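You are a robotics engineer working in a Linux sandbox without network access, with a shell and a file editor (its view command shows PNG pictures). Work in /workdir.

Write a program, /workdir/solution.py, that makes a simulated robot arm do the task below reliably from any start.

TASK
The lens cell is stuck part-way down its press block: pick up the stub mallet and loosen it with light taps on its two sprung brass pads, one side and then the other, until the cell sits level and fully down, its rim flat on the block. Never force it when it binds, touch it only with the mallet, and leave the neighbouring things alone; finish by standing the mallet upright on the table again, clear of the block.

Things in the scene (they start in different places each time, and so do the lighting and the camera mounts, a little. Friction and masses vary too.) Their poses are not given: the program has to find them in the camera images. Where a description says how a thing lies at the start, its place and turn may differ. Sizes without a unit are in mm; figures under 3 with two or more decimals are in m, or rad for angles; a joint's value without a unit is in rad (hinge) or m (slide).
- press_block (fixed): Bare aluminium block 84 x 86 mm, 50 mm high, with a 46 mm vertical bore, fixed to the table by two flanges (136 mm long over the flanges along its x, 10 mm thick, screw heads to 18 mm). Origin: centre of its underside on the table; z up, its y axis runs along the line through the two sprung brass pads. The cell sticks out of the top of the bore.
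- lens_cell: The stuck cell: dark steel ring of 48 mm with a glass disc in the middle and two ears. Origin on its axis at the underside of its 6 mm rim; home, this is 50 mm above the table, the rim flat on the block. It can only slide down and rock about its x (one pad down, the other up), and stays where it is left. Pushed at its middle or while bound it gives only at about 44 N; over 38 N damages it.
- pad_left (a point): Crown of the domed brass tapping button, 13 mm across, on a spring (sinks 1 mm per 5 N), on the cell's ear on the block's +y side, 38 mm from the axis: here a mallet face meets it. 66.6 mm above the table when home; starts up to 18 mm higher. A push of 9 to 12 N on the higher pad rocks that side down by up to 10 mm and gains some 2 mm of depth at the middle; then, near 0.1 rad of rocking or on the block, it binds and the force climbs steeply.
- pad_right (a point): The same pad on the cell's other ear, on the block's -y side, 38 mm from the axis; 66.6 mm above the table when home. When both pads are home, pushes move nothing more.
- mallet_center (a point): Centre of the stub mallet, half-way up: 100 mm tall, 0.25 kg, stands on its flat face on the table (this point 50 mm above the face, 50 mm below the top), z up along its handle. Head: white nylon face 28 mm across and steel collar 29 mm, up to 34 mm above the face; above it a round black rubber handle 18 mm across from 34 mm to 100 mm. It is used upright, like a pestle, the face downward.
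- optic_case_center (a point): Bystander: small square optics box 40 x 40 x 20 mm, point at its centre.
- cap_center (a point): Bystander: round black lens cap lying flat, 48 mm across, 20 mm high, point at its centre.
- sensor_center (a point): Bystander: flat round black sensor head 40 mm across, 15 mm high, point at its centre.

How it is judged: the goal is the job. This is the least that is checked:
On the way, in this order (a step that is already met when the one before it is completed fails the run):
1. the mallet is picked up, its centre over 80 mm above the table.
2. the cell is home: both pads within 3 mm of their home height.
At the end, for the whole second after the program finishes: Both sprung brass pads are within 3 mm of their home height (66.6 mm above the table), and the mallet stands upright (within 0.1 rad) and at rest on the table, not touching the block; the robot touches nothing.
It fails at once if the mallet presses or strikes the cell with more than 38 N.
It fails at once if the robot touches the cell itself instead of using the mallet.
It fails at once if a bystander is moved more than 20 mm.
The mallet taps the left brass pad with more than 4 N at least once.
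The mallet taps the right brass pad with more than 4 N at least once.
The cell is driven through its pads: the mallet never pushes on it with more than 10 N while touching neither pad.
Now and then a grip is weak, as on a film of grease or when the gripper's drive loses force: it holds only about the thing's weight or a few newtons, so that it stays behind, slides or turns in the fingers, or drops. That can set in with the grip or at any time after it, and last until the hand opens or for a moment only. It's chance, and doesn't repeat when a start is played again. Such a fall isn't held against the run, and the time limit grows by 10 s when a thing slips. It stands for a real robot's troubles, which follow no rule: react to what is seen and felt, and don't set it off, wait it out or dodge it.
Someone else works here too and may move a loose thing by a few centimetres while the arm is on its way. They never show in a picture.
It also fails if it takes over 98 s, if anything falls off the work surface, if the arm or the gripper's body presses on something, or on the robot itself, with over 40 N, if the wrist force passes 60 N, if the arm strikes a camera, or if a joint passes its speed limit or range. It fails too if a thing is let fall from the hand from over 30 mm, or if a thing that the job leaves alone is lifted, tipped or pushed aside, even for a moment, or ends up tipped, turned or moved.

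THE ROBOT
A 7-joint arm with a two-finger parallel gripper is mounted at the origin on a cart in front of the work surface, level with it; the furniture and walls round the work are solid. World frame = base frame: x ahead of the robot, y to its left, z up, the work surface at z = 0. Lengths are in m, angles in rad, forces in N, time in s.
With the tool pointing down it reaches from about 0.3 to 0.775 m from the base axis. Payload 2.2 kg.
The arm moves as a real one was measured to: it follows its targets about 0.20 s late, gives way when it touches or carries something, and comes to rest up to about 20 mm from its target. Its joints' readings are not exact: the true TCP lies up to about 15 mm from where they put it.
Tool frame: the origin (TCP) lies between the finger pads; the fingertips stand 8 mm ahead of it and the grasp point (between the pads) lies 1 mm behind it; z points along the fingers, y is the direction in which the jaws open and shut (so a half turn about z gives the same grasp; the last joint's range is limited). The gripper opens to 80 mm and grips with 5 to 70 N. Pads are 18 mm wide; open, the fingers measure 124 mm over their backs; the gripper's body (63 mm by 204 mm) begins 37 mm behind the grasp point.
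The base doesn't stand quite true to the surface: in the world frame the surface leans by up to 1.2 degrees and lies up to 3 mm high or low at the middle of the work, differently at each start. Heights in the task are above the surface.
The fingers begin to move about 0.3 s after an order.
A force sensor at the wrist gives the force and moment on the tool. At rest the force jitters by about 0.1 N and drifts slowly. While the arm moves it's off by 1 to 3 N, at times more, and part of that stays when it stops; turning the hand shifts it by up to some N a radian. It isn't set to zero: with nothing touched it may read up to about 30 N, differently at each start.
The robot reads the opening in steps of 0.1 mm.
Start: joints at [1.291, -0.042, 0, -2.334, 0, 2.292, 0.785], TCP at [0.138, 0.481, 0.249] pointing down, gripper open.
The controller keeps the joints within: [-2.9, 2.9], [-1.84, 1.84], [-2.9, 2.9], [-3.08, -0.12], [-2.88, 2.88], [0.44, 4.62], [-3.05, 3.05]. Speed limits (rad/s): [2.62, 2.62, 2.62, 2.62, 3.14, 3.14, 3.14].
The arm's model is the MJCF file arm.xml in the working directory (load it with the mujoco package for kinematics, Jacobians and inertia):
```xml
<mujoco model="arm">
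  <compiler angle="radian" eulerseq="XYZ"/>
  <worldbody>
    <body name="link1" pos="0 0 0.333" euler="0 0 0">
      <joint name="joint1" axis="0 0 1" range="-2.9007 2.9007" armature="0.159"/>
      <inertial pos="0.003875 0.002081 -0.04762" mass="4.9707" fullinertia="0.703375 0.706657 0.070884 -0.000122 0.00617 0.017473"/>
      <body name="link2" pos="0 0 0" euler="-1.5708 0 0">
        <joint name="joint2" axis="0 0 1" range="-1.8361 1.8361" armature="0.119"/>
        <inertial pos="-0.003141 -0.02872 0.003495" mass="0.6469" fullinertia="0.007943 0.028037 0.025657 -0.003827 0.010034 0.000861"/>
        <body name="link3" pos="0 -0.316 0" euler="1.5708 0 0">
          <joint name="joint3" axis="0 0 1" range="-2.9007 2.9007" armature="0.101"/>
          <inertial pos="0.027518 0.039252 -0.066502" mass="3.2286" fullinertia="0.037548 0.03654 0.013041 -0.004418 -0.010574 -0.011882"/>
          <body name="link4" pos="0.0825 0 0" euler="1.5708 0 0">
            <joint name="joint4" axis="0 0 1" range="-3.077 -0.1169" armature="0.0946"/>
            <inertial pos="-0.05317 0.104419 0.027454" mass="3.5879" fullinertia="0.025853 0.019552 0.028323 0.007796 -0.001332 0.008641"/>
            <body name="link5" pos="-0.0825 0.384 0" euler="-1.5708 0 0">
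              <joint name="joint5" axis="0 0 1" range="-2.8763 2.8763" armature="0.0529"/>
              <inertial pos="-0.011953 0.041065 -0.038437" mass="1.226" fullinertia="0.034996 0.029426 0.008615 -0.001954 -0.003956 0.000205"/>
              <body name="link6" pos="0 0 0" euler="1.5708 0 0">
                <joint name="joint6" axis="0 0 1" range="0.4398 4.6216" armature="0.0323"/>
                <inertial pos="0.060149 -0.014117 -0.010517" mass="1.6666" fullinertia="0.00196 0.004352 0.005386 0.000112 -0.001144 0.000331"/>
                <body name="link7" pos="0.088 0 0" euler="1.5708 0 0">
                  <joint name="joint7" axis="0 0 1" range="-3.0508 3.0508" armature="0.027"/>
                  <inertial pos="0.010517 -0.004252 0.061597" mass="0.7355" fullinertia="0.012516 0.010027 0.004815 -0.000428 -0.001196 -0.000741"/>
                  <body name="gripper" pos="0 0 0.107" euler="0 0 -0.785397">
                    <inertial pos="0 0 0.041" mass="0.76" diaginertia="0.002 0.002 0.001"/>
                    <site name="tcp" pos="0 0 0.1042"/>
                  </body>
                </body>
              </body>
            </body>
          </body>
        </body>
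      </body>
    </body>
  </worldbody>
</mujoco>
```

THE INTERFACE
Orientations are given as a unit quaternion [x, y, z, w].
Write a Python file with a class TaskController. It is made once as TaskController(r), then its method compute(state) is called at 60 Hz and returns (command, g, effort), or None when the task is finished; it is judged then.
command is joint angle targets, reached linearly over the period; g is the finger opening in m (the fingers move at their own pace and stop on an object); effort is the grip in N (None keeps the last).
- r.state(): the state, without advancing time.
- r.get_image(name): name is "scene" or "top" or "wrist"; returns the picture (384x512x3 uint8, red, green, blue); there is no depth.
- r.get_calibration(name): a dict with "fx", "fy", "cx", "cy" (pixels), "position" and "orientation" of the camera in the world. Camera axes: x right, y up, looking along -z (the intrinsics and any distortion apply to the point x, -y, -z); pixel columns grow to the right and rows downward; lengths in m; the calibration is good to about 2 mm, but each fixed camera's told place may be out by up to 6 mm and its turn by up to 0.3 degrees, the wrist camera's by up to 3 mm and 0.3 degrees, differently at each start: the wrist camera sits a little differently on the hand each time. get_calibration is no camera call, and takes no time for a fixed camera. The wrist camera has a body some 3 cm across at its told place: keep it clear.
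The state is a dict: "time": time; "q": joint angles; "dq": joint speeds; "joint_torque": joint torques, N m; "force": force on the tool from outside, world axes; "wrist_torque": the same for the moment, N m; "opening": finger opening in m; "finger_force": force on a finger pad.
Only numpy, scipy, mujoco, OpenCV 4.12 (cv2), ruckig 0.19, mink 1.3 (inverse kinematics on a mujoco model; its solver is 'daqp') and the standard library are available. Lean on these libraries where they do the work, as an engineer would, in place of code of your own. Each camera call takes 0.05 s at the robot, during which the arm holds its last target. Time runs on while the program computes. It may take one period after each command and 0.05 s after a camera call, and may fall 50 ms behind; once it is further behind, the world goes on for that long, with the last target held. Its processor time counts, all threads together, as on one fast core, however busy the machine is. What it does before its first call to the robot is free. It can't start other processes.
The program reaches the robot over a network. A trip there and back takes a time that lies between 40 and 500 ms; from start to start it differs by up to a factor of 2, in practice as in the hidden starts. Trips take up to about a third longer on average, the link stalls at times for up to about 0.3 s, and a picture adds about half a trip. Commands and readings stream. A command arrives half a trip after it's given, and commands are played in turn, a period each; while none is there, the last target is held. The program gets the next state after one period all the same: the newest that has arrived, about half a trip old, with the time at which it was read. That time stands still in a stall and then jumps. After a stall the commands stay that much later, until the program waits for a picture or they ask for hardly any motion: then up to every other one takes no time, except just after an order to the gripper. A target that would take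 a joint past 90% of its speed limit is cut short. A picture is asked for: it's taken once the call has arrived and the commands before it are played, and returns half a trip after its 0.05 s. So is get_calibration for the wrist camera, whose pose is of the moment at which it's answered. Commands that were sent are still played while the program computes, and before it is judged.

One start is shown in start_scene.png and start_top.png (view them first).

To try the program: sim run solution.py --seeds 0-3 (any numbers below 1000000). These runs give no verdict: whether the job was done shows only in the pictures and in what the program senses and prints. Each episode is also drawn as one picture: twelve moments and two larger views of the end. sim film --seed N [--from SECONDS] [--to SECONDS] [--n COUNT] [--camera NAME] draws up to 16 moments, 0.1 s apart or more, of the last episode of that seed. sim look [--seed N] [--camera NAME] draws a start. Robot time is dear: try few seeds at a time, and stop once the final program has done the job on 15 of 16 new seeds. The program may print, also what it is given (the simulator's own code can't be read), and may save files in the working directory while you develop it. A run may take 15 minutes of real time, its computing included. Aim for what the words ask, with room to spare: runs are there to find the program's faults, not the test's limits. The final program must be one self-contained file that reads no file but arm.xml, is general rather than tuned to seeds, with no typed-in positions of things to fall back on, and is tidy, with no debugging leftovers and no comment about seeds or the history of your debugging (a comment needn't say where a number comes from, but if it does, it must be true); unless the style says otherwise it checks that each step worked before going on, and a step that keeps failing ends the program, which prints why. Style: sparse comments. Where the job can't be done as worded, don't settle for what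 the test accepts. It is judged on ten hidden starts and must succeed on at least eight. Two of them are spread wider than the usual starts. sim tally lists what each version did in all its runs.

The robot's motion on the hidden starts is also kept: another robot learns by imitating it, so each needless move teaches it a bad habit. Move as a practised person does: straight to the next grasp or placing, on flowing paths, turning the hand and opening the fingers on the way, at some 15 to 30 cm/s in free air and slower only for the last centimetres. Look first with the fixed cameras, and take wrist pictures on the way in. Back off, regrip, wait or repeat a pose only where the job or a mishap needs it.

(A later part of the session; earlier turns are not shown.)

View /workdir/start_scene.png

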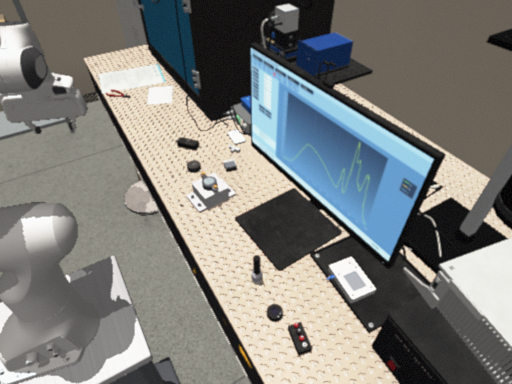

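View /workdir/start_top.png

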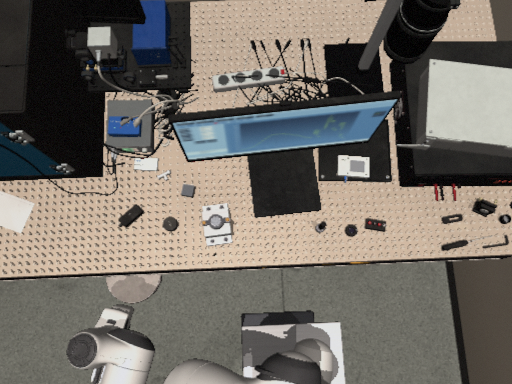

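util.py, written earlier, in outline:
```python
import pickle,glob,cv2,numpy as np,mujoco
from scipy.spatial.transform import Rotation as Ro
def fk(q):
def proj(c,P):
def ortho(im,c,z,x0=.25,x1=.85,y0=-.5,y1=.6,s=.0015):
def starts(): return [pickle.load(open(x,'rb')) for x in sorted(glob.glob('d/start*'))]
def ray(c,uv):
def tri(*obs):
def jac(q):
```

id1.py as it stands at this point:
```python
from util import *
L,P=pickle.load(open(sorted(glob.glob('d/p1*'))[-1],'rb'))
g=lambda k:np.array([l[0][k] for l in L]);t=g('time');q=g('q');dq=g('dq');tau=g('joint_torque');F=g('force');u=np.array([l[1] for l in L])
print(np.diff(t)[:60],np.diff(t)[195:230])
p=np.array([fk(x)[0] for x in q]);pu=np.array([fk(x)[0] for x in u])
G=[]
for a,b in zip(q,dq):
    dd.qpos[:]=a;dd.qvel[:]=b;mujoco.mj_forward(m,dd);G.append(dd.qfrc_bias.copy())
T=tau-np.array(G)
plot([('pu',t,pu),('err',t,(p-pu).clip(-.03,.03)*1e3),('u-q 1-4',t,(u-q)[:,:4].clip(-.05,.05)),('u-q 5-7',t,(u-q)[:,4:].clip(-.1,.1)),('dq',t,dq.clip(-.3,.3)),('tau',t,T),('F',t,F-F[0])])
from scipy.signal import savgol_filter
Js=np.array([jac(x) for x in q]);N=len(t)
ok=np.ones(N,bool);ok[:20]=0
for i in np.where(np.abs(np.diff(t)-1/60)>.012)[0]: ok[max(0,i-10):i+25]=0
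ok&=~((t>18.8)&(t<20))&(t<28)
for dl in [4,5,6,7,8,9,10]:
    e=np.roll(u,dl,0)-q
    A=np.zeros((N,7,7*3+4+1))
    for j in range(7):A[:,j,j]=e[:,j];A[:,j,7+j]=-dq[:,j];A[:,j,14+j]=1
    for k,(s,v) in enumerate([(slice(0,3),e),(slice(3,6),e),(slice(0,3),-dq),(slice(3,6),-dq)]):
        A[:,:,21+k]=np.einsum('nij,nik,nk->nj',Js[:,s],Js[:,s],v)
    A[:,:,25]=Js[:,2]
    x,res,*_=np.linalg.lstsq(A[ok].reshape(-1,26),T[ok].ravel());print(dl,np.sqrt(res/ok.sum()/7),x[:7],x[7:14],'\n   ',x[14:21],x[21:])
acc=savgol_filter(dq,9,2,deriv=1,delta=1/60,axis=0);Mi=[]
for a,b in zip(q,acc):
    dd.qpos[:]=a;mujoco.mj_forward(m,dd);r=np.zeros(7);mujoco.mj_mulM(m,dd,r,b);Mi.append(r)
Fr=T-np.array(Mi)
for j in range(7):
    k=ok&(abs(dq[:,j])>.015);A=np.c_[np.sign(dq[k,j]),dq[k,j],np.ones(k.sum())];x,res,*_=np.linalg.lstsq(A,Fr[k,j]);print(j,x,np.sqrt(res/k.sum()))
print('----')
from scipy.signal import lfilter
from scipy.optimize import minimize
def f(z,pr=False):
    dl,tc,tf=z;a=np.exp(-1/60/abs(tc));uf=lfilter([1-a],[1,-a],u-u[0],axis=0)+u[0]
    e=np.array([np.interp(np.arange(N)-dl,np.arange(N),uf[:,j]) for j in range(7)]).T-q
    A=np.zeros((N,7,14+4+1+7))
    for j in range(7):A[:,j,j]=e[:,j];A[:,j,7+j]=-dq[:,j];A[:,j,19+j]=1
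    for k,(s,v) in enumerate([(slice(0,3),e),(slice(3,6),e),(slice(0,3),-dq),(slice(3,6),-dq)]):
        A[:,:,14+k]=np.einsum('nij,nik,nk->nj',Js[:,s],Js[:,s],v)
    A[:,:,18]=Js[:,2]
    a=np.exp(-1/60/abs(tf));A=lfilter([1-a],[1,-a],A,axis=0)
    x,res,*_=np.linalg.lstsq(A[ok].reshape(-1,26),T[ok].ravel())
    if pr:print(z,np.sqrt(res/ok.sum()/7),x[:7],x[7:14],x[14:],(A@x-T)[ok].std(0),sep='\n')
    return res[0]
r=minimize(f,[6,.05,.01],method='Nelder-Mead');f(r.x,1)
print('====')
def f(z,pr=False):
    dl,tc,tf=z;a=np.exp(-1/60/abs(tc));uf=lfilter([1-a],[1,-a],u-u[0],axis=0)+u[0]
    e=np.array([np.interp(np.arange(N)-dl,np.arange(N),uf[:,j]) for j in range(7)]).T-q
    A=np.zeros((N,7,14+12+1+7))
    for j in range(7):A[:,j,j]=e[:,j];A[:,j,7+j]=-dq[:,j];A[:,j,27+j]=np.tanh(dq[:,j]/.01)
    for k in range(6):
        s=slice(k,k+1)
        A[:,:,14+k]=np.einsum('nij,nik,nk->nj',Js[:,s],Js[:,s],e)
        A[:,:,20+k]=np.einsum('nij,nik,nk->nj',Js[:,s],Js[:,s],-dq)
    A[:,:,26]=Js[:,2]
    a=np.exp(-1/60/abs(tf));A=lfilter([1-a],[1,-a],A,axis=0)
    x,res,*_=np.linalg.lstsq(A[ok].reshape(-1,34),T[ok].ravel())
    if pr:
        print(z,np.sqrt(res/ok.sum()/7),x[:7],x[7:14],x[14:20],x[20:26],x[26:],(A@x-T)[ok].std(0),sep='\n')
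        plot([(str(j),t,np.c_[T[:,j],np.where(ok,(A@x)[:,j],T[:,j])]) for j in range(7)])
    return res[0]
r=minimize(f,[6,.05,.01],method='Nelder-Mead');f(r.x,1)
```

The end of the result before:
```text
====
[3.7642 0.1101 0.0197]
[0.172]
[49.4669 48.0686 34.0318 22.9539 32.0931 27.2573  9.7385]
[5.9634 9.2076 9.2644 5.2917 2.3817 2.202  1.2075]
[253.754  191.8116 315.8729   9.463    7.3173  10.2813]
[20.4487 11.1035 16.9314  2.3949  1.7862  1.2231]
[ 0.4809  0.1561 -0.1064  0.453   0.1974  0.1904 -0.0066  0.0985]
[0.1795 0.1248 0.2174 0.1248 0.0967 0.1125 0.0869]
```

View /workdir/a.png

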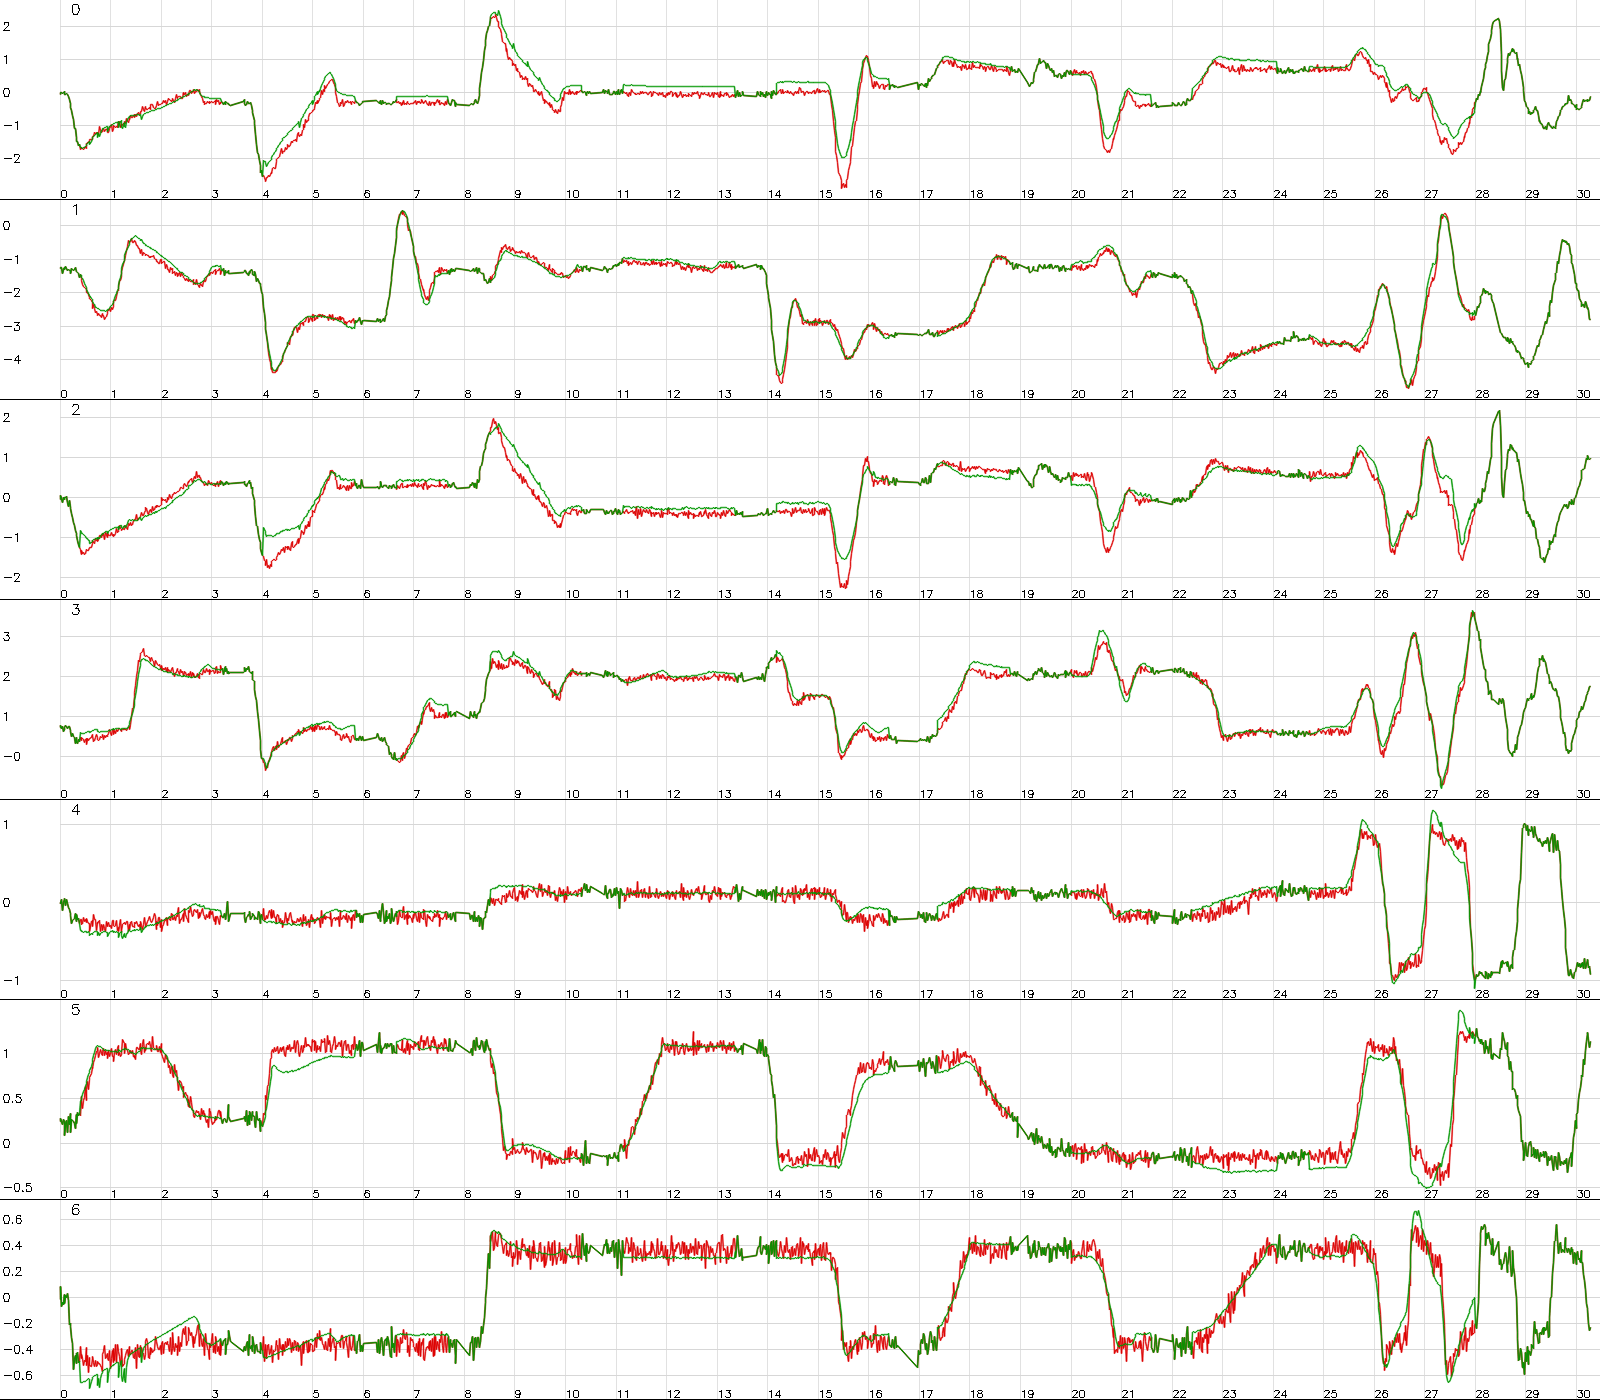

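```bash
cd /workdir; cat >> id1.py <<'E'
print('++++')
e=u-q;k=(np.abs(dq).max(1)<.01)&(np.abs(u-np.roll(u,25,0)).max(1)<1e-5)
A=np.zeros((N,7,7+2+7))
for j in range(7):A[:,j,j]=e[:,j];A[:,j,9+j]=1
for i,s in enumerate([slice(0,3),slice(3,6)]):A[:,:,7+i]=np.einsum('nij,nik,nk->nj',Js[:,s],Js[:,s],e)
A=np.concatenate([A,Js[:,2,:,None]],2)
x,res,*_=np.linalg.lstsq(A[k].reshape(-1,17),T[k].ravel());print(k.sum(),x,(A@x-T)[k].std(0))
print(tri((P[1][1],(714-512,209)),(P[2][1],(1220-1024,243))), tri((P[1][1],(694-512,260)),(P[2][1],(1192-1024,325))))
for i,uv in [(1,(714-512,209)),(2,(1220-1024,243))]:
    c=P[i][1];v=ray(c,uv);print(c['position']+v*(.03-c['position'][2])/v[2])
print(tri((P[0][1],(151,187)),(P[4][1],(636-512,611-384)),(P[5][1],(1299-1024,571-384)),(P[6][1],(112,839-768))))
print(tri((P[0][1],(271,246)),(P[4][1],(793-512,693-384)),(P[5][1],(1435-1024,641-384)),(P[6][1],(266,921-768))))
z=lambda im,u,v:cv2.resize(((im[v-70:v+70,u-70:u+70]/255.)**.6*255).astype('u1'),None,fx=4,fy=4,interpolation=cv2.INTER_CUBIC)
cv2.imwrite('b.png',np.hstack([z(P[1][0],195,230),z(P[2][0],185,280),z(P[4][0],260,280)])[...,::-1])
E
python id1.py | sed -n '/++++/,$p'
```

View /workdir/b.png

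```text
++++
217 [   36.1377    48.5662    55.0901    23.521  -7221.2722    28.3915    16.6209   274.8864     6.8008    -0.2558     1.2186    -0.1861    -1.0495    -0.1308
    -0.1546    -0.0305     3.0205] [0.0959 0.0691 0.0864 0.0953 0.084  0.1093 0.0528]
[ 0.4743 -0.0023  0.0275] [ 0.4785 -0.0032  0.0966]
[ 0.4733 -0.003   0.03  ]
[ 0.4734 -0.0007  0.03  ]
[0.4881 0.2313 0.0783]
[0.5247 0.2985 0.08  ]
```

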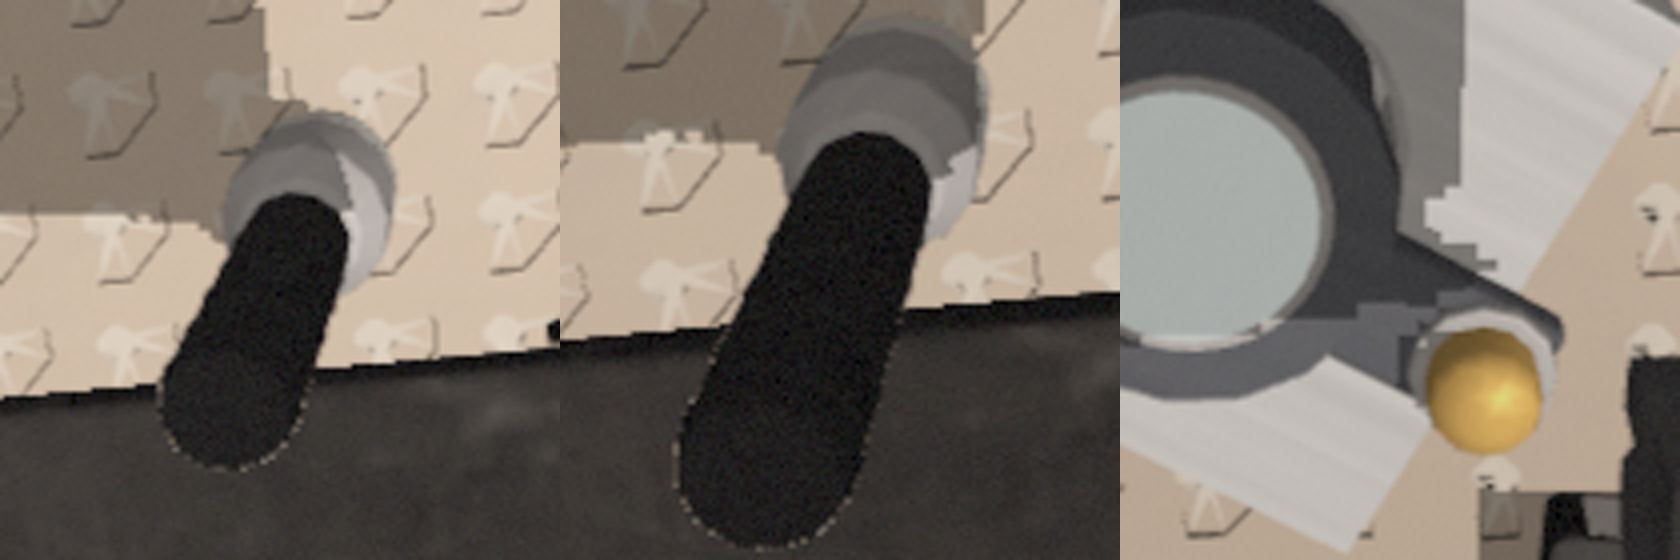

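```bash
cd /workdir; cat > core.py <<'E'
from collections import deque

import cv2
import mink
import mujoco
import numpy as np
import ruckig
from scipy.optimize import least_squares
from scipy.spatial.transform import Rotation

DT = 1 / 60
UP = np.array([0.0, 0.0, 1.0])

# Servo model, fitted to logged motion of the arm.
JOINT_STIFFNESS = np.array([48.0, 47.0, 50.0, 21.0, 37.0, 29.0, 15.0])
JOINT_DAMPING = np.array([7.3, 9.5, 9.4, 5.2, 4.2, 3.7, 2.2])
TOOL_STIFFNESS = np.repeat([290.0, 7.2], 3)
TOOL_DAMPING = np.repeat([28.0, 0.9], 3)
JOINT_FRICTION = np.array([0.78, 1.1, 0.75, 0.8, 0.8, 0.58, 0.35])
TORQUE_BIAS = np.array([0.2, -1.0, 0.15, 0.9, 0.0, 0.3, 0.0])
HAND_SAG = 2.0
LAG_TICKS = 9


def hand_rotation(yaw, pitch):
    return Rotation.from_euler("xyz", [np.pi, pitch, yaw]).as_matrix()


class Arm:
    """Follows smooth paths in (x, y, z, yaw, pitch), cancelling the servo's friction and sag."""

    def __init__(self, state):
        self.model = mujoco.MjModel.from_xml_path("arm.xml")
        self.data = mujoco.MjData(self.model)
        self.config = mink.Configuration(self.model, np.array(state["q"]))
        self.task = mink.FrameTask("tcp", "site", 1.0, 0.3)
        self.posture = mink.PostureTask(self.model, [1e-3, 1e-3, 1e-2, 1e-3, 1e-3, 1e-3, 1e-3])
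        self.limits = [mink.ConfigurationLimit(self.model, min_distance_from_limits=0.06)]
        position, rotation = self.fk(state["q"])
        self.otg = ruckig.Ruckig(5, DT)
        self.plan = ruckig.InputParameter(5)
        self.sample = ruckig.OutputParameter(5)
        self.plan.synchronization = ruckig.Synchronization.Phase
        self.plan.current_position = [*position, np.arctan2(rotation[1, 0], rotation[0, 0]), -rotation[2, 0]]
        self.aim(self.pose)
        self.sent = deque([self.config.q], LAG_TICKS)
        self.forces = deque(maxlen=30)
        self.speed = np.zeros(7)
        self.sliding = np.zeros(7)
        self.trim = np.zeros(7)
        self.load = 0.0
        self.yielding = False
        self.sense(state)

    def fk(self, q):
        self.data.qpos[:] = q
        mujoco.mj_kinematics(self.model, self.data)
        return self.data.site_xpos[0].copy(), self.data.site_xmat[0].reshape(3, 3).copy()

    def sense(self, state):
        self.state = state
        self.position, self.rotation = self.fk(state["q"])
        self.forces.append(state["force"])

    def force(self, ticks=3):
        return np.mean(list(self.forces)[-ticks:], axis=0)

    @property
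    def pose(self):
        return np.array(self.plan.current_position)

    def aim(self, goal, speed=0.28, accel=0.7):
        self.goal = np.array(goal, float)
        way = np.abs(self.goal - self.pose)[:3] + 1e-9
        self.plan.target_position = self.goal.tolist()
        self.plan.max_velocity = [speed * way.max() / np.linalg.norm(way)] * 3 + [1.1, 0.8]
        self.plan.max_acceleration = [accel] * 3 + [3.0, 2.5]
        self.plan.max_jerk = [8 * accel] * 3 + [20.0, 20.0]
        self.time_left = np.inf

    def command(self):
        self.otg.update(self.plan, self.sample)
        self.sample.pass_to_input(self.plan)
        self.time_left = self.sample.trajectory.duration - self.sample.time
        pose, rest = self.pose, self.config.q
        rest[2] = 0.0
        self.posture.set_target(rest)
        self.task.set_target(mink.SE3.from_rotation_and_translation(
            mink.SO3.from_matrix(hand_rotation(*pose[3:])), pose[:3]))
        speed = mink.solve_ik(self.config, [self.task, self.posture], DT, "daqp", limits=self.limits)
        self.config.integrate_inplace(speed, DT)
        q = self.config.q
        self.data.qpos[:] = q
        mujoco.mj_forward(self.model, self.data)
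        jac, inertial = np.zeros((6, 7)), np.zeros(7)
        mujoco.mj_jacSite(self.model, self.data, jac[:3], jac[3:], 0)
        mujoco.mj_mulM(self.model, self.data, inertial, np.clip((speed - self.speed) / DT, -5, 5))
        self.speed = speed
        self.sliding = np.clip(self.sliding + np.clip(speed * DT / 0.001, -0.3, 0.3), -1, 1)

        error = self.sent[0] - self.state["q"]
        self.sent.append(q)
        if self.yielding:
            error -= np.linalg.pinv(jac)[:, 2] * (jac[2] @ error)
        calm = 1 / (1 + (np.abs(self.state["dq"]).max() / 0.25) ** 2)
        self.trim = np.clip(self.trim + 2.0 * calm * DT * error, -0.03, 0.03)

        stiffness = np.diag(JOINT_STIFFNESS) + jac.T * TOOL_STIFFNESS @ jac
        damping = np.diag(JOINT_DAMPING) + jac.T * TOOL_DAMPING @ jac
        torque = (JOINT_FRICTION * self.sliding + damping @ speed + 0.7 * inertial
                  + TORQUE_BIAS + jac[2] * (HAND_SAG + self.load))
        target = q + np.linalg.solve(stiffness, torque) + self.trim
        return np.clip(target, self.model.jnt_range[:, 0] + 0.03, self.model.jnt_range[:, 1] - 0.03)
E
cat core.py > probe2.py; cat >> probe2.py <<'E'
import pickle,time
class TaskController:
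    def __init__(s,r):
        s.r=r;s.arm=Arm(r.state());s.g=.08;s.log=[];s.pics=[];s.gen=s.run()
    def move(s,x,left=0,**k):
        s.arm.aim([*x,np.pi,0],**k)
        while s.arm.time_left>left: yield
    def wait(s,T):
        for i in range(int(T*60)): yield
    def pic(s):
        im=s.r.get_image('wrist');st=s.r.state();s.pics.append((im,s.r.get_calibration('wrist'),st))
    def run(s):
        a=s.arm
        yield from s.move([.474,-.002,.17],-.2);s.pic()
        yield from s.move([.475,-.002,.075],-.2,speed=.15);s.pic()
        s.g=0;yield from s.wait(1.3);s.pic();a.load=2.5
        yield from s.move([.475,-.002,.18],.35)
        P=[(.4881,.2313),(.5247,.2985)]
        yield from s.move([*P[0],.185],-.2);s.pic();z=.17
        for i in range(10):
            p=P[i%2]
            yield from s.move([*p,z],0);
            if i in(1,4,9): yield from s.wait(.2);s.pic()
            f0=a.force(20)[2];a.aim([*p,.09,np.pi,0],speed=.03)
            while a.force()[2]-f0<15 and a.time_left>0:
                if a.force()[2]-f0>2:a.yielding=True
                yield
            z=a.position[2]+.024
            yield from s.move([*p,z],.12);a.yielding=False
        yield from s.move([.475,-.002,z],.2)
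        yield from s.move([.475,-.002,.073],-.3,speed=.08);s.g=.08;a.load=0;yield from s.wait(1)
        pickle.dump((s.log,s.pics),open('d/p2_%d.pkl'%int(time.time()*1000),'wb'))
    def compute(s,st):
        s.arm.sense(st)
        try: next(s.gen)
        except StopIteration: return None
        u=s.arm.command()
        s.log.append((st,u,s.arm.pose,s.arm.config.q,s.arm.trim))
        return u,s.g,60
E
sim run probe2.py --seeds 2; cat > v2.py <<'E'
from util import *
L,P=pickle.load(open(sorted(glob.glob('d/p2*'))[-1],'rb'))
ims=[p[0] for p in P]+[P[0][0]*0]*2
cv2.imwrite('b.png',np.vstack([np.hstack(ims[i:i+3]) for i in range(0,9,3)])[...,::-1])
g=lambda k:np.array([l[0][k] for l in L]);t=g('time');q=g('q');F=g('force');ref=np.array([l[2][:3] for l in L])
p=np.array([fk(x)[0] for x in q]);ax=np.array([fk(x)[1][:2,2] for x in q])
plot([('z',t,np.c_[p[:,2],ref[:,2]].clip(.12,.18)*1e3),('err',t,(p-np.roll(ref,9,0)).clip(-.01,.01)*1e3),('tilt',t,ax),('F',t,F-F[0]),('trim',t,[l[4] for l in L]),('grip',t,np.c_[g('opening')*1e3,g('finger_force')]),('M',t,g('wrist_torque'))])
E
python v2.py
```

View /workdir/a.png

View /workdir/b.png

```text
seed 2: ran (47.4 s, 0.08 s of it while the program computed)
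  peaks (forces smoothed over 0.04 s; joint_speed as a share of its limit): {'wrist_N': 17.48, 'joint_speed': 0.5}; upsets: ['mallet was moved 19 mm at 3.5 s']
seed 2 drawn, picture: /workdir/pics/film_20_2.png
1 run
```

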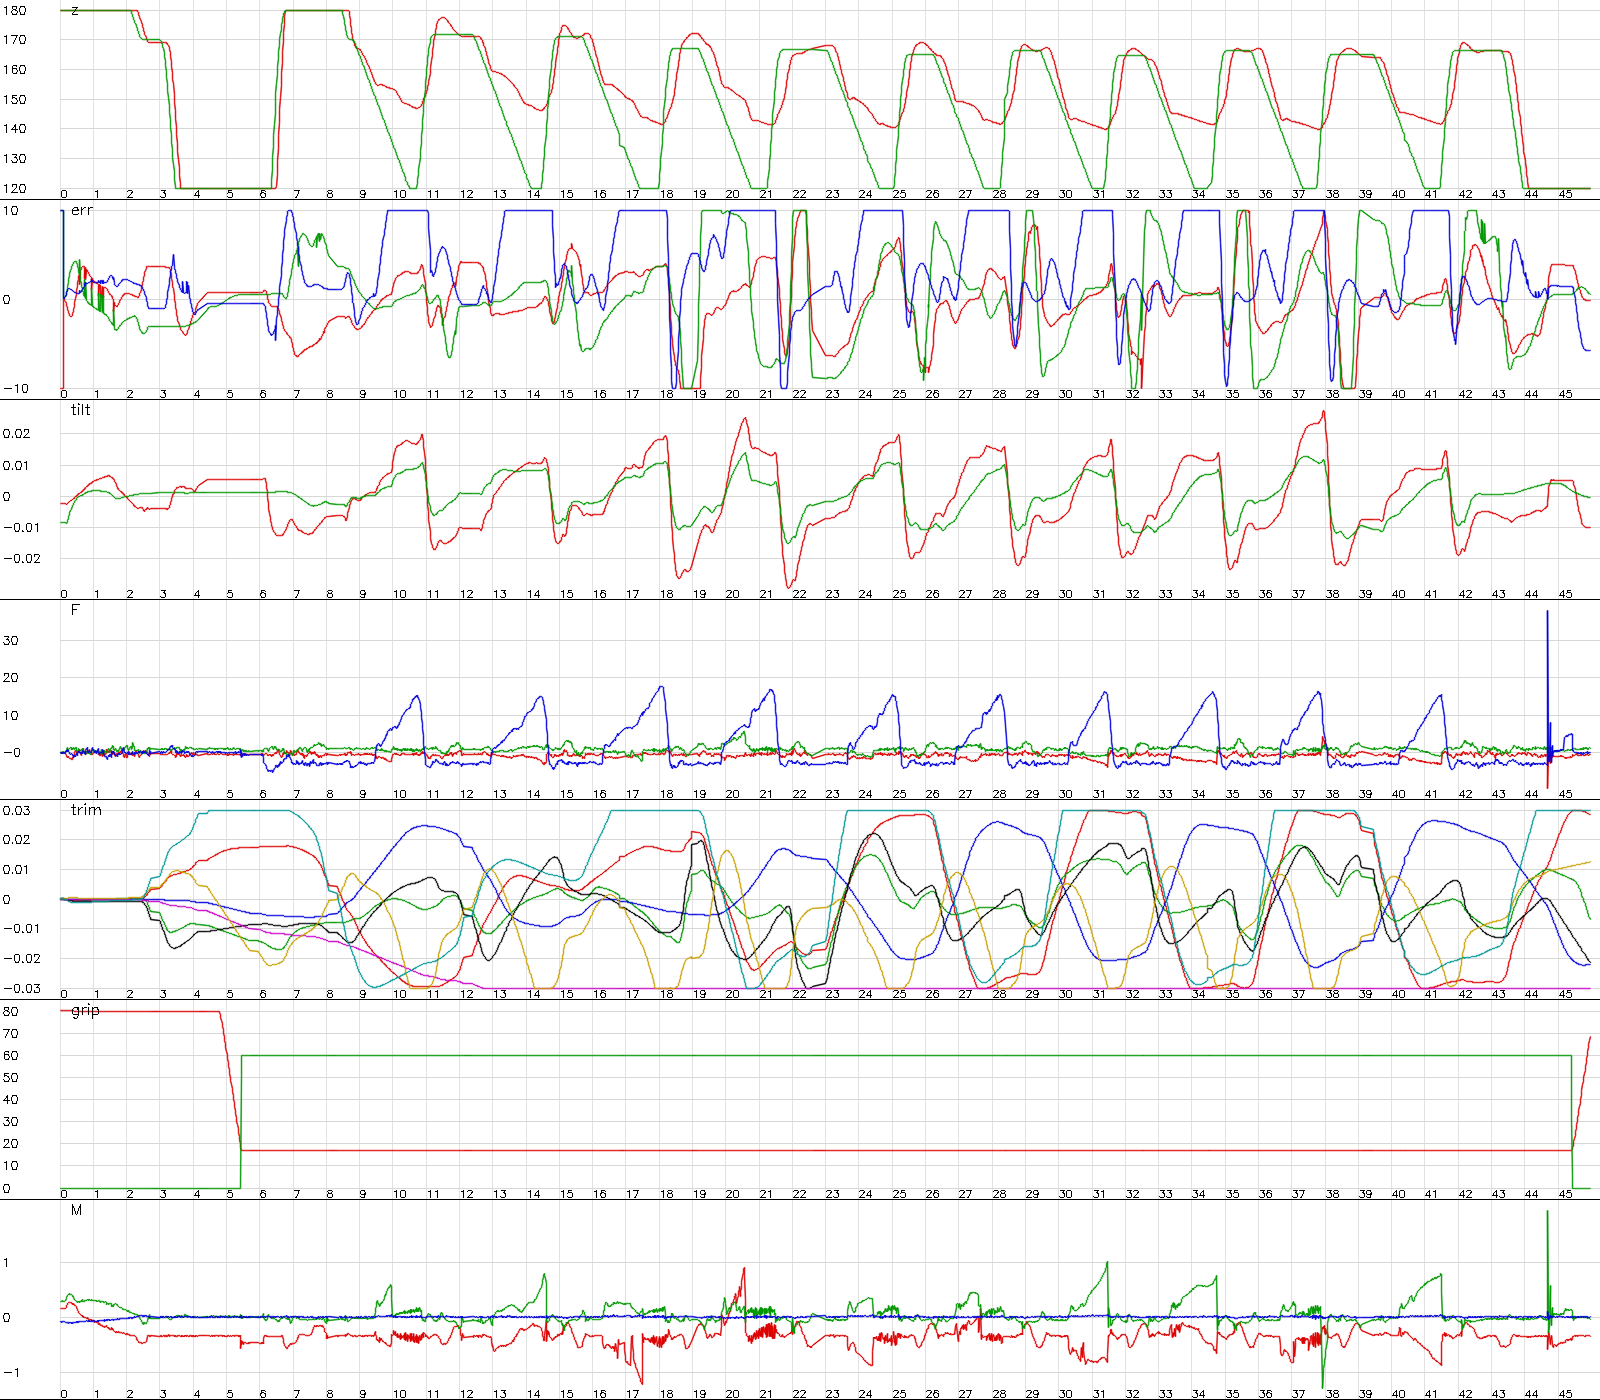

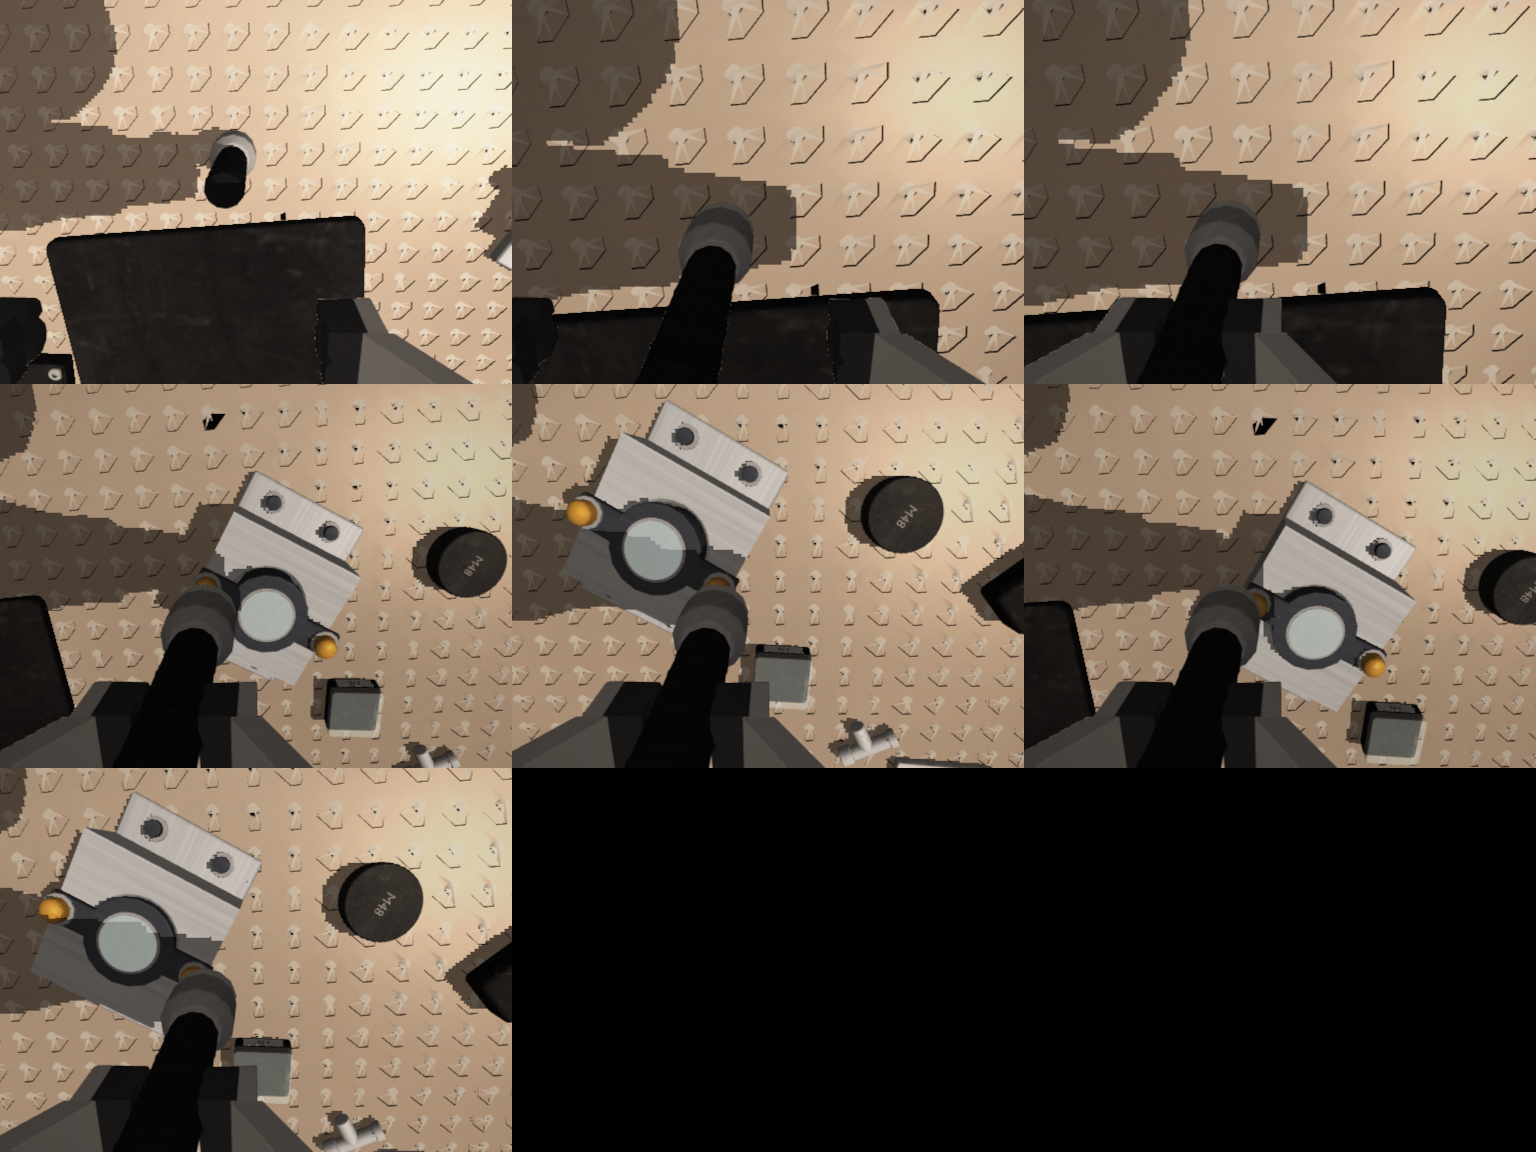

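```bash
cd /workdir; cat > id2.py <<'E'
from util import *
from scipy.signal import lfilter,savgol_filter
from scipy.optimize import minimize
D=[]
for pat,bad in [('d/p1*',[(18.8,20.3),(28,99)]),('d/p2*',[(16.5,23),(38,99)])]:
    L,P=pickle.load(open(sorted(glob.glob(pat))[0],'rb'))
    g=lambda k:np.array([l[0][k] for l in L]);t=g('time');q=g('q');dq=g('dq');tau=g('joint_torque');u=np.array([l[1] for l in L])
    G=[]
    for a,b in zip(q,dq):
        dd.qpos[:]=a;dd.qvel[:]=b;mujoco.mj_forward(m,dd);G.append(dd.qfrc_bias.copy())
    ok=np.ones(len(t),bool);ok[:20]=0
    for i in np.where(np.diff(t)>.05)[0]: ok[i-2:i+25]=0
    for a,b in bad: ok&=~((t>a)&(t<b))
    ok&=np.abs(dq).max(1)<.5
    D.append((t,q,dq,u,tau-G,np.array([jac(x) for x in q]),ok))
def lp(x,tc):
    a=np.exp(-1/60/abs(tc));return lfilter([1-a],[1,-a],x-x[0],axis=0)+x[0]
def f(z,pr=False):
    As=[]
    for (t,q,dq,u,T,Js,ok),dl in zip(D,[z[0],z[1]]):
        N=len(t);uf=lp(u,z[2])
        e=np.array([np.interp(np.arange(N)-dl,np.arange(N),uf[:,j]) for j in range(7)]).T-q
        A=np.zeros((N,7,34))
        for j in range(7):A[:,j,j]=e[:,j];A[:,j,7+j]=-dq[:,j];A[:,j,27+j]=1
        for k in range(6):
            s=slice(k,k+1)
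            A[:,:,14+k]=np.einsum('nij,nik,nk->nj',Js[:,s],Js[:,s],e)
            A[:,:,20+k]=np.einsum('nij,nik,nk->nj',Js[:,s],Js[:,s],-dq)
        A[:,:,26]=Js[:,2];As.append(lp(A,z[3]))
    x,res,*_=np.linalg.lstsq(np.concatenate([A[d[6]].reshape(-1,34) for A,d in zip(As,D)]),np.concatenate([d[4][d[6]].ravel() for d in D]))
    if pr:
        A=As[1];print(z,x[:7],x[7:14],x[14:20],x[20:26],x[26:],(A@x-T)[ok].std(0),sep='\n')
        plot([(str(j),t,np.c_[T[:,j],(A@x)[:,j]]) for j in range(7)])
    return res[0]
r=minimize(f,[7,7,.04,.02],method='Nelder-Mead',options=dict(maxfev=200));f(r.x,1)
E
python id2.py
```

View /workdir/a.png

```text
[5.5381 7.4673 0.0634 0.0321]
[45.1311 31.8098 43.1869 16.23   34.9214 24.6596 10.0761]
[5.7782 6.4476 6.9308 3.3356 2.5679 2.0918 1.2262]
[303.7501 269.5863 391.3597  16.9511  10.0501  12.4696]
[30.6906 23.2901 34.8086  4.7589  3.0321  1.6991]
[ 0.9676 -0.2193  0.4177 -0.1223 -0.5881 -0.0667 -0.1161 -0.0075]
[0.341  0.6533 0.2397 0.4304 0.0969 0.1725 0.0802]
```

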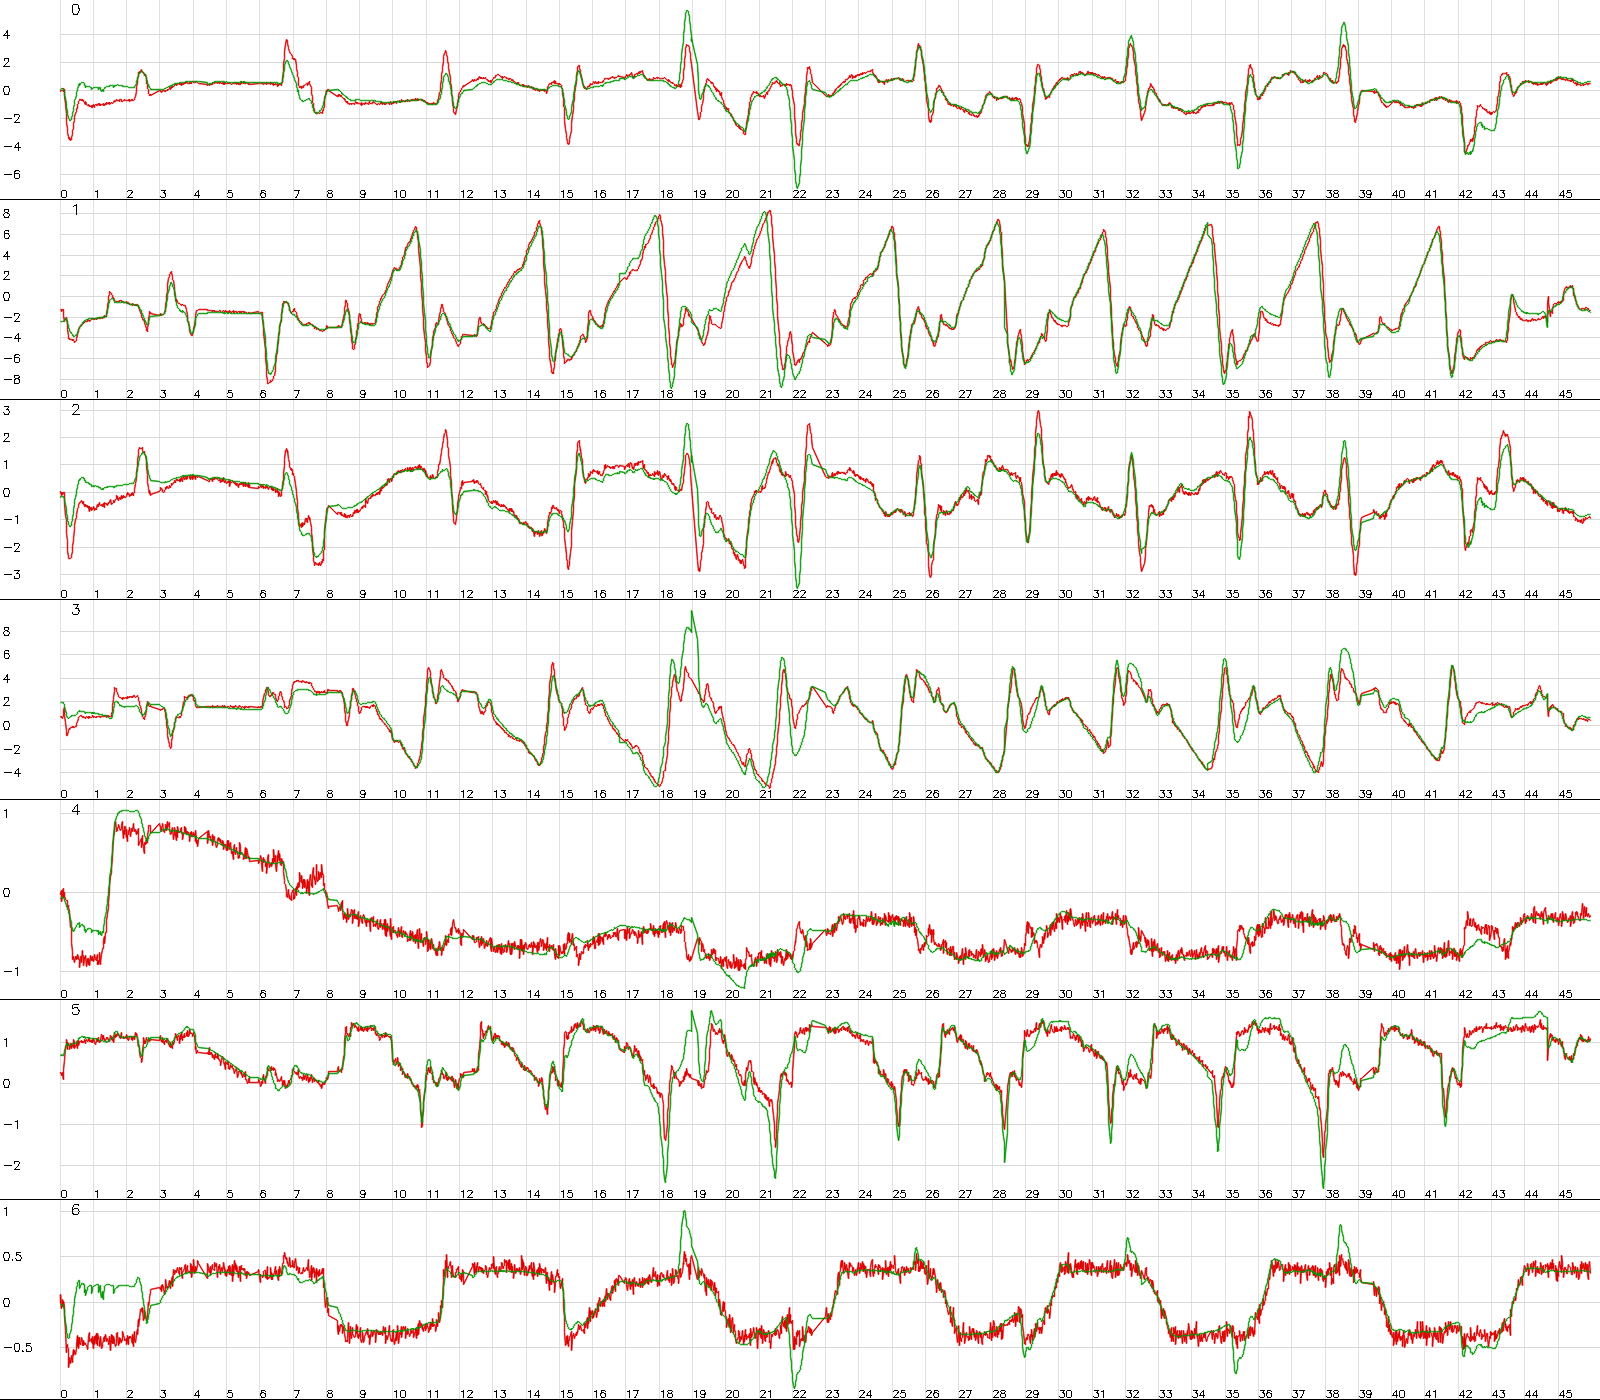

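```bash
cd /workdir; sed -n '1,/^    a=np.exp/p' id2.py > id3.py; cat >> id3.py <<'E'
from scipy.ndimage import uniform_filter1d
def design(d,dl):
    t,q,dq,u,T,Js,ok=d;N=len(t)
    e=np.array([np.interp(np.arange(N)-dl,np.arange(N),u[:,j]) for j in range(7)]).T-q
    A=np.zeros((N,7,34))
    for j in range(7):A[:,j,j]=e[:,j];A[:,j,7+j]=-dq[:,j];A[:,j,27+j]=1
    for k in range(6):
        s=slice(k,k+1)
        A[:,:,14+k]=np.einsum('nij,nik,nk->nj',Js[:,s],Js[:,s],e)
        A[:,:,20+k]=np.einsum('nij,nik,nk->nj',Js[:,s],Js[:,s],-dq)
    A[:,:,26]=Js[:,2];return A
x=np.r_[40,30,50,25,35,25,10,4,6,5,5,3,2,1,400,400,400,15,15,15,37,37,37,2,2,2,np.zeros(8)]
dls=np.arange(2,22,.5);AA=[np.array([design(d,k) for k in dls]) for d in D]
for it in range(4):
    As=[];ks=[]
    for d,A in zip(D,AA):
        k=uniform_filter1d(((A@x-d[4])**2).sum(2),30,axis=1).argmin(0);As.append(A[k,np.arange(len(k))]);ks.append(dls[k])
    print([(A@x-d[4])[d[6]].std(0) for A,d in zip(As,D)])
    if it==0:plot([('lag',t,ks[1]),('lag',D[0][0],ks[0])]+[(str(j),t,np.c_[D[1][4][:,j],(As[1]@x)[:,j]]) for j in (0,1,3,5,6)])
    x=np.linalg.lstsq(np.concatenate([A[d[6]].reshape(-1,34) for A,d in zip(As,D)]),np.concatenate([d[4][d[6]].ravel() for d in D]))[0]
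print(x[:7],x[7:14],x[14:20],x[20:26],x[26:],sep='\n')
E
python id3.py
```

View /workdir/a.png

```text
[array([0.2326, 0.2165, 0.2305, 0.3247, 0.112 , 0.2524, 0.0693]), array([0.2096, 0.2351, 0.227 , 0.354 , 0.1049, 0.2688, 0.0585])]
[array([0.1495, 0.1112, 0.1654, 0.1589, 0.0972, 0.1478, 0.0554]), array([0.1506, 0.1329, 0.1594, 0.156 , 0.0947, 0.1291, 0.0527])]
[array([0.1456, 0.0969, 0.1626, 0.1415, 0.0993, 0.1352, 0.0567]), array([0.1484, 0.1238, 0.1554, 0.1346, 0.0958, 0.1206, 0.0525])]
[array([0.1495, 0.0925, 0.1666, 0.133 , 0.0989, 0.1308, 0.0566]), array([0.1494, 0.1243, 0.1572, 0.1262, 0.0947, 0.1178, 0.0523])]
[49.3513 34.7383 43.6027 26.2135 35.7275 26.1545 10.1791]
[5.9586 7.1917 6.6411 5.554  3.0593 2.5545 1.2271]
[272.8384 328.8245 385.0691  10.2755   8.2528  14.4447]
[24.4564 28.5495 34.5561  2.6027  1.5114  2.1112]
[ 0.7208 -0.3219  0.23   -0.2196 -0.4706 -0.0701 -0.0697 -0.0091]
```

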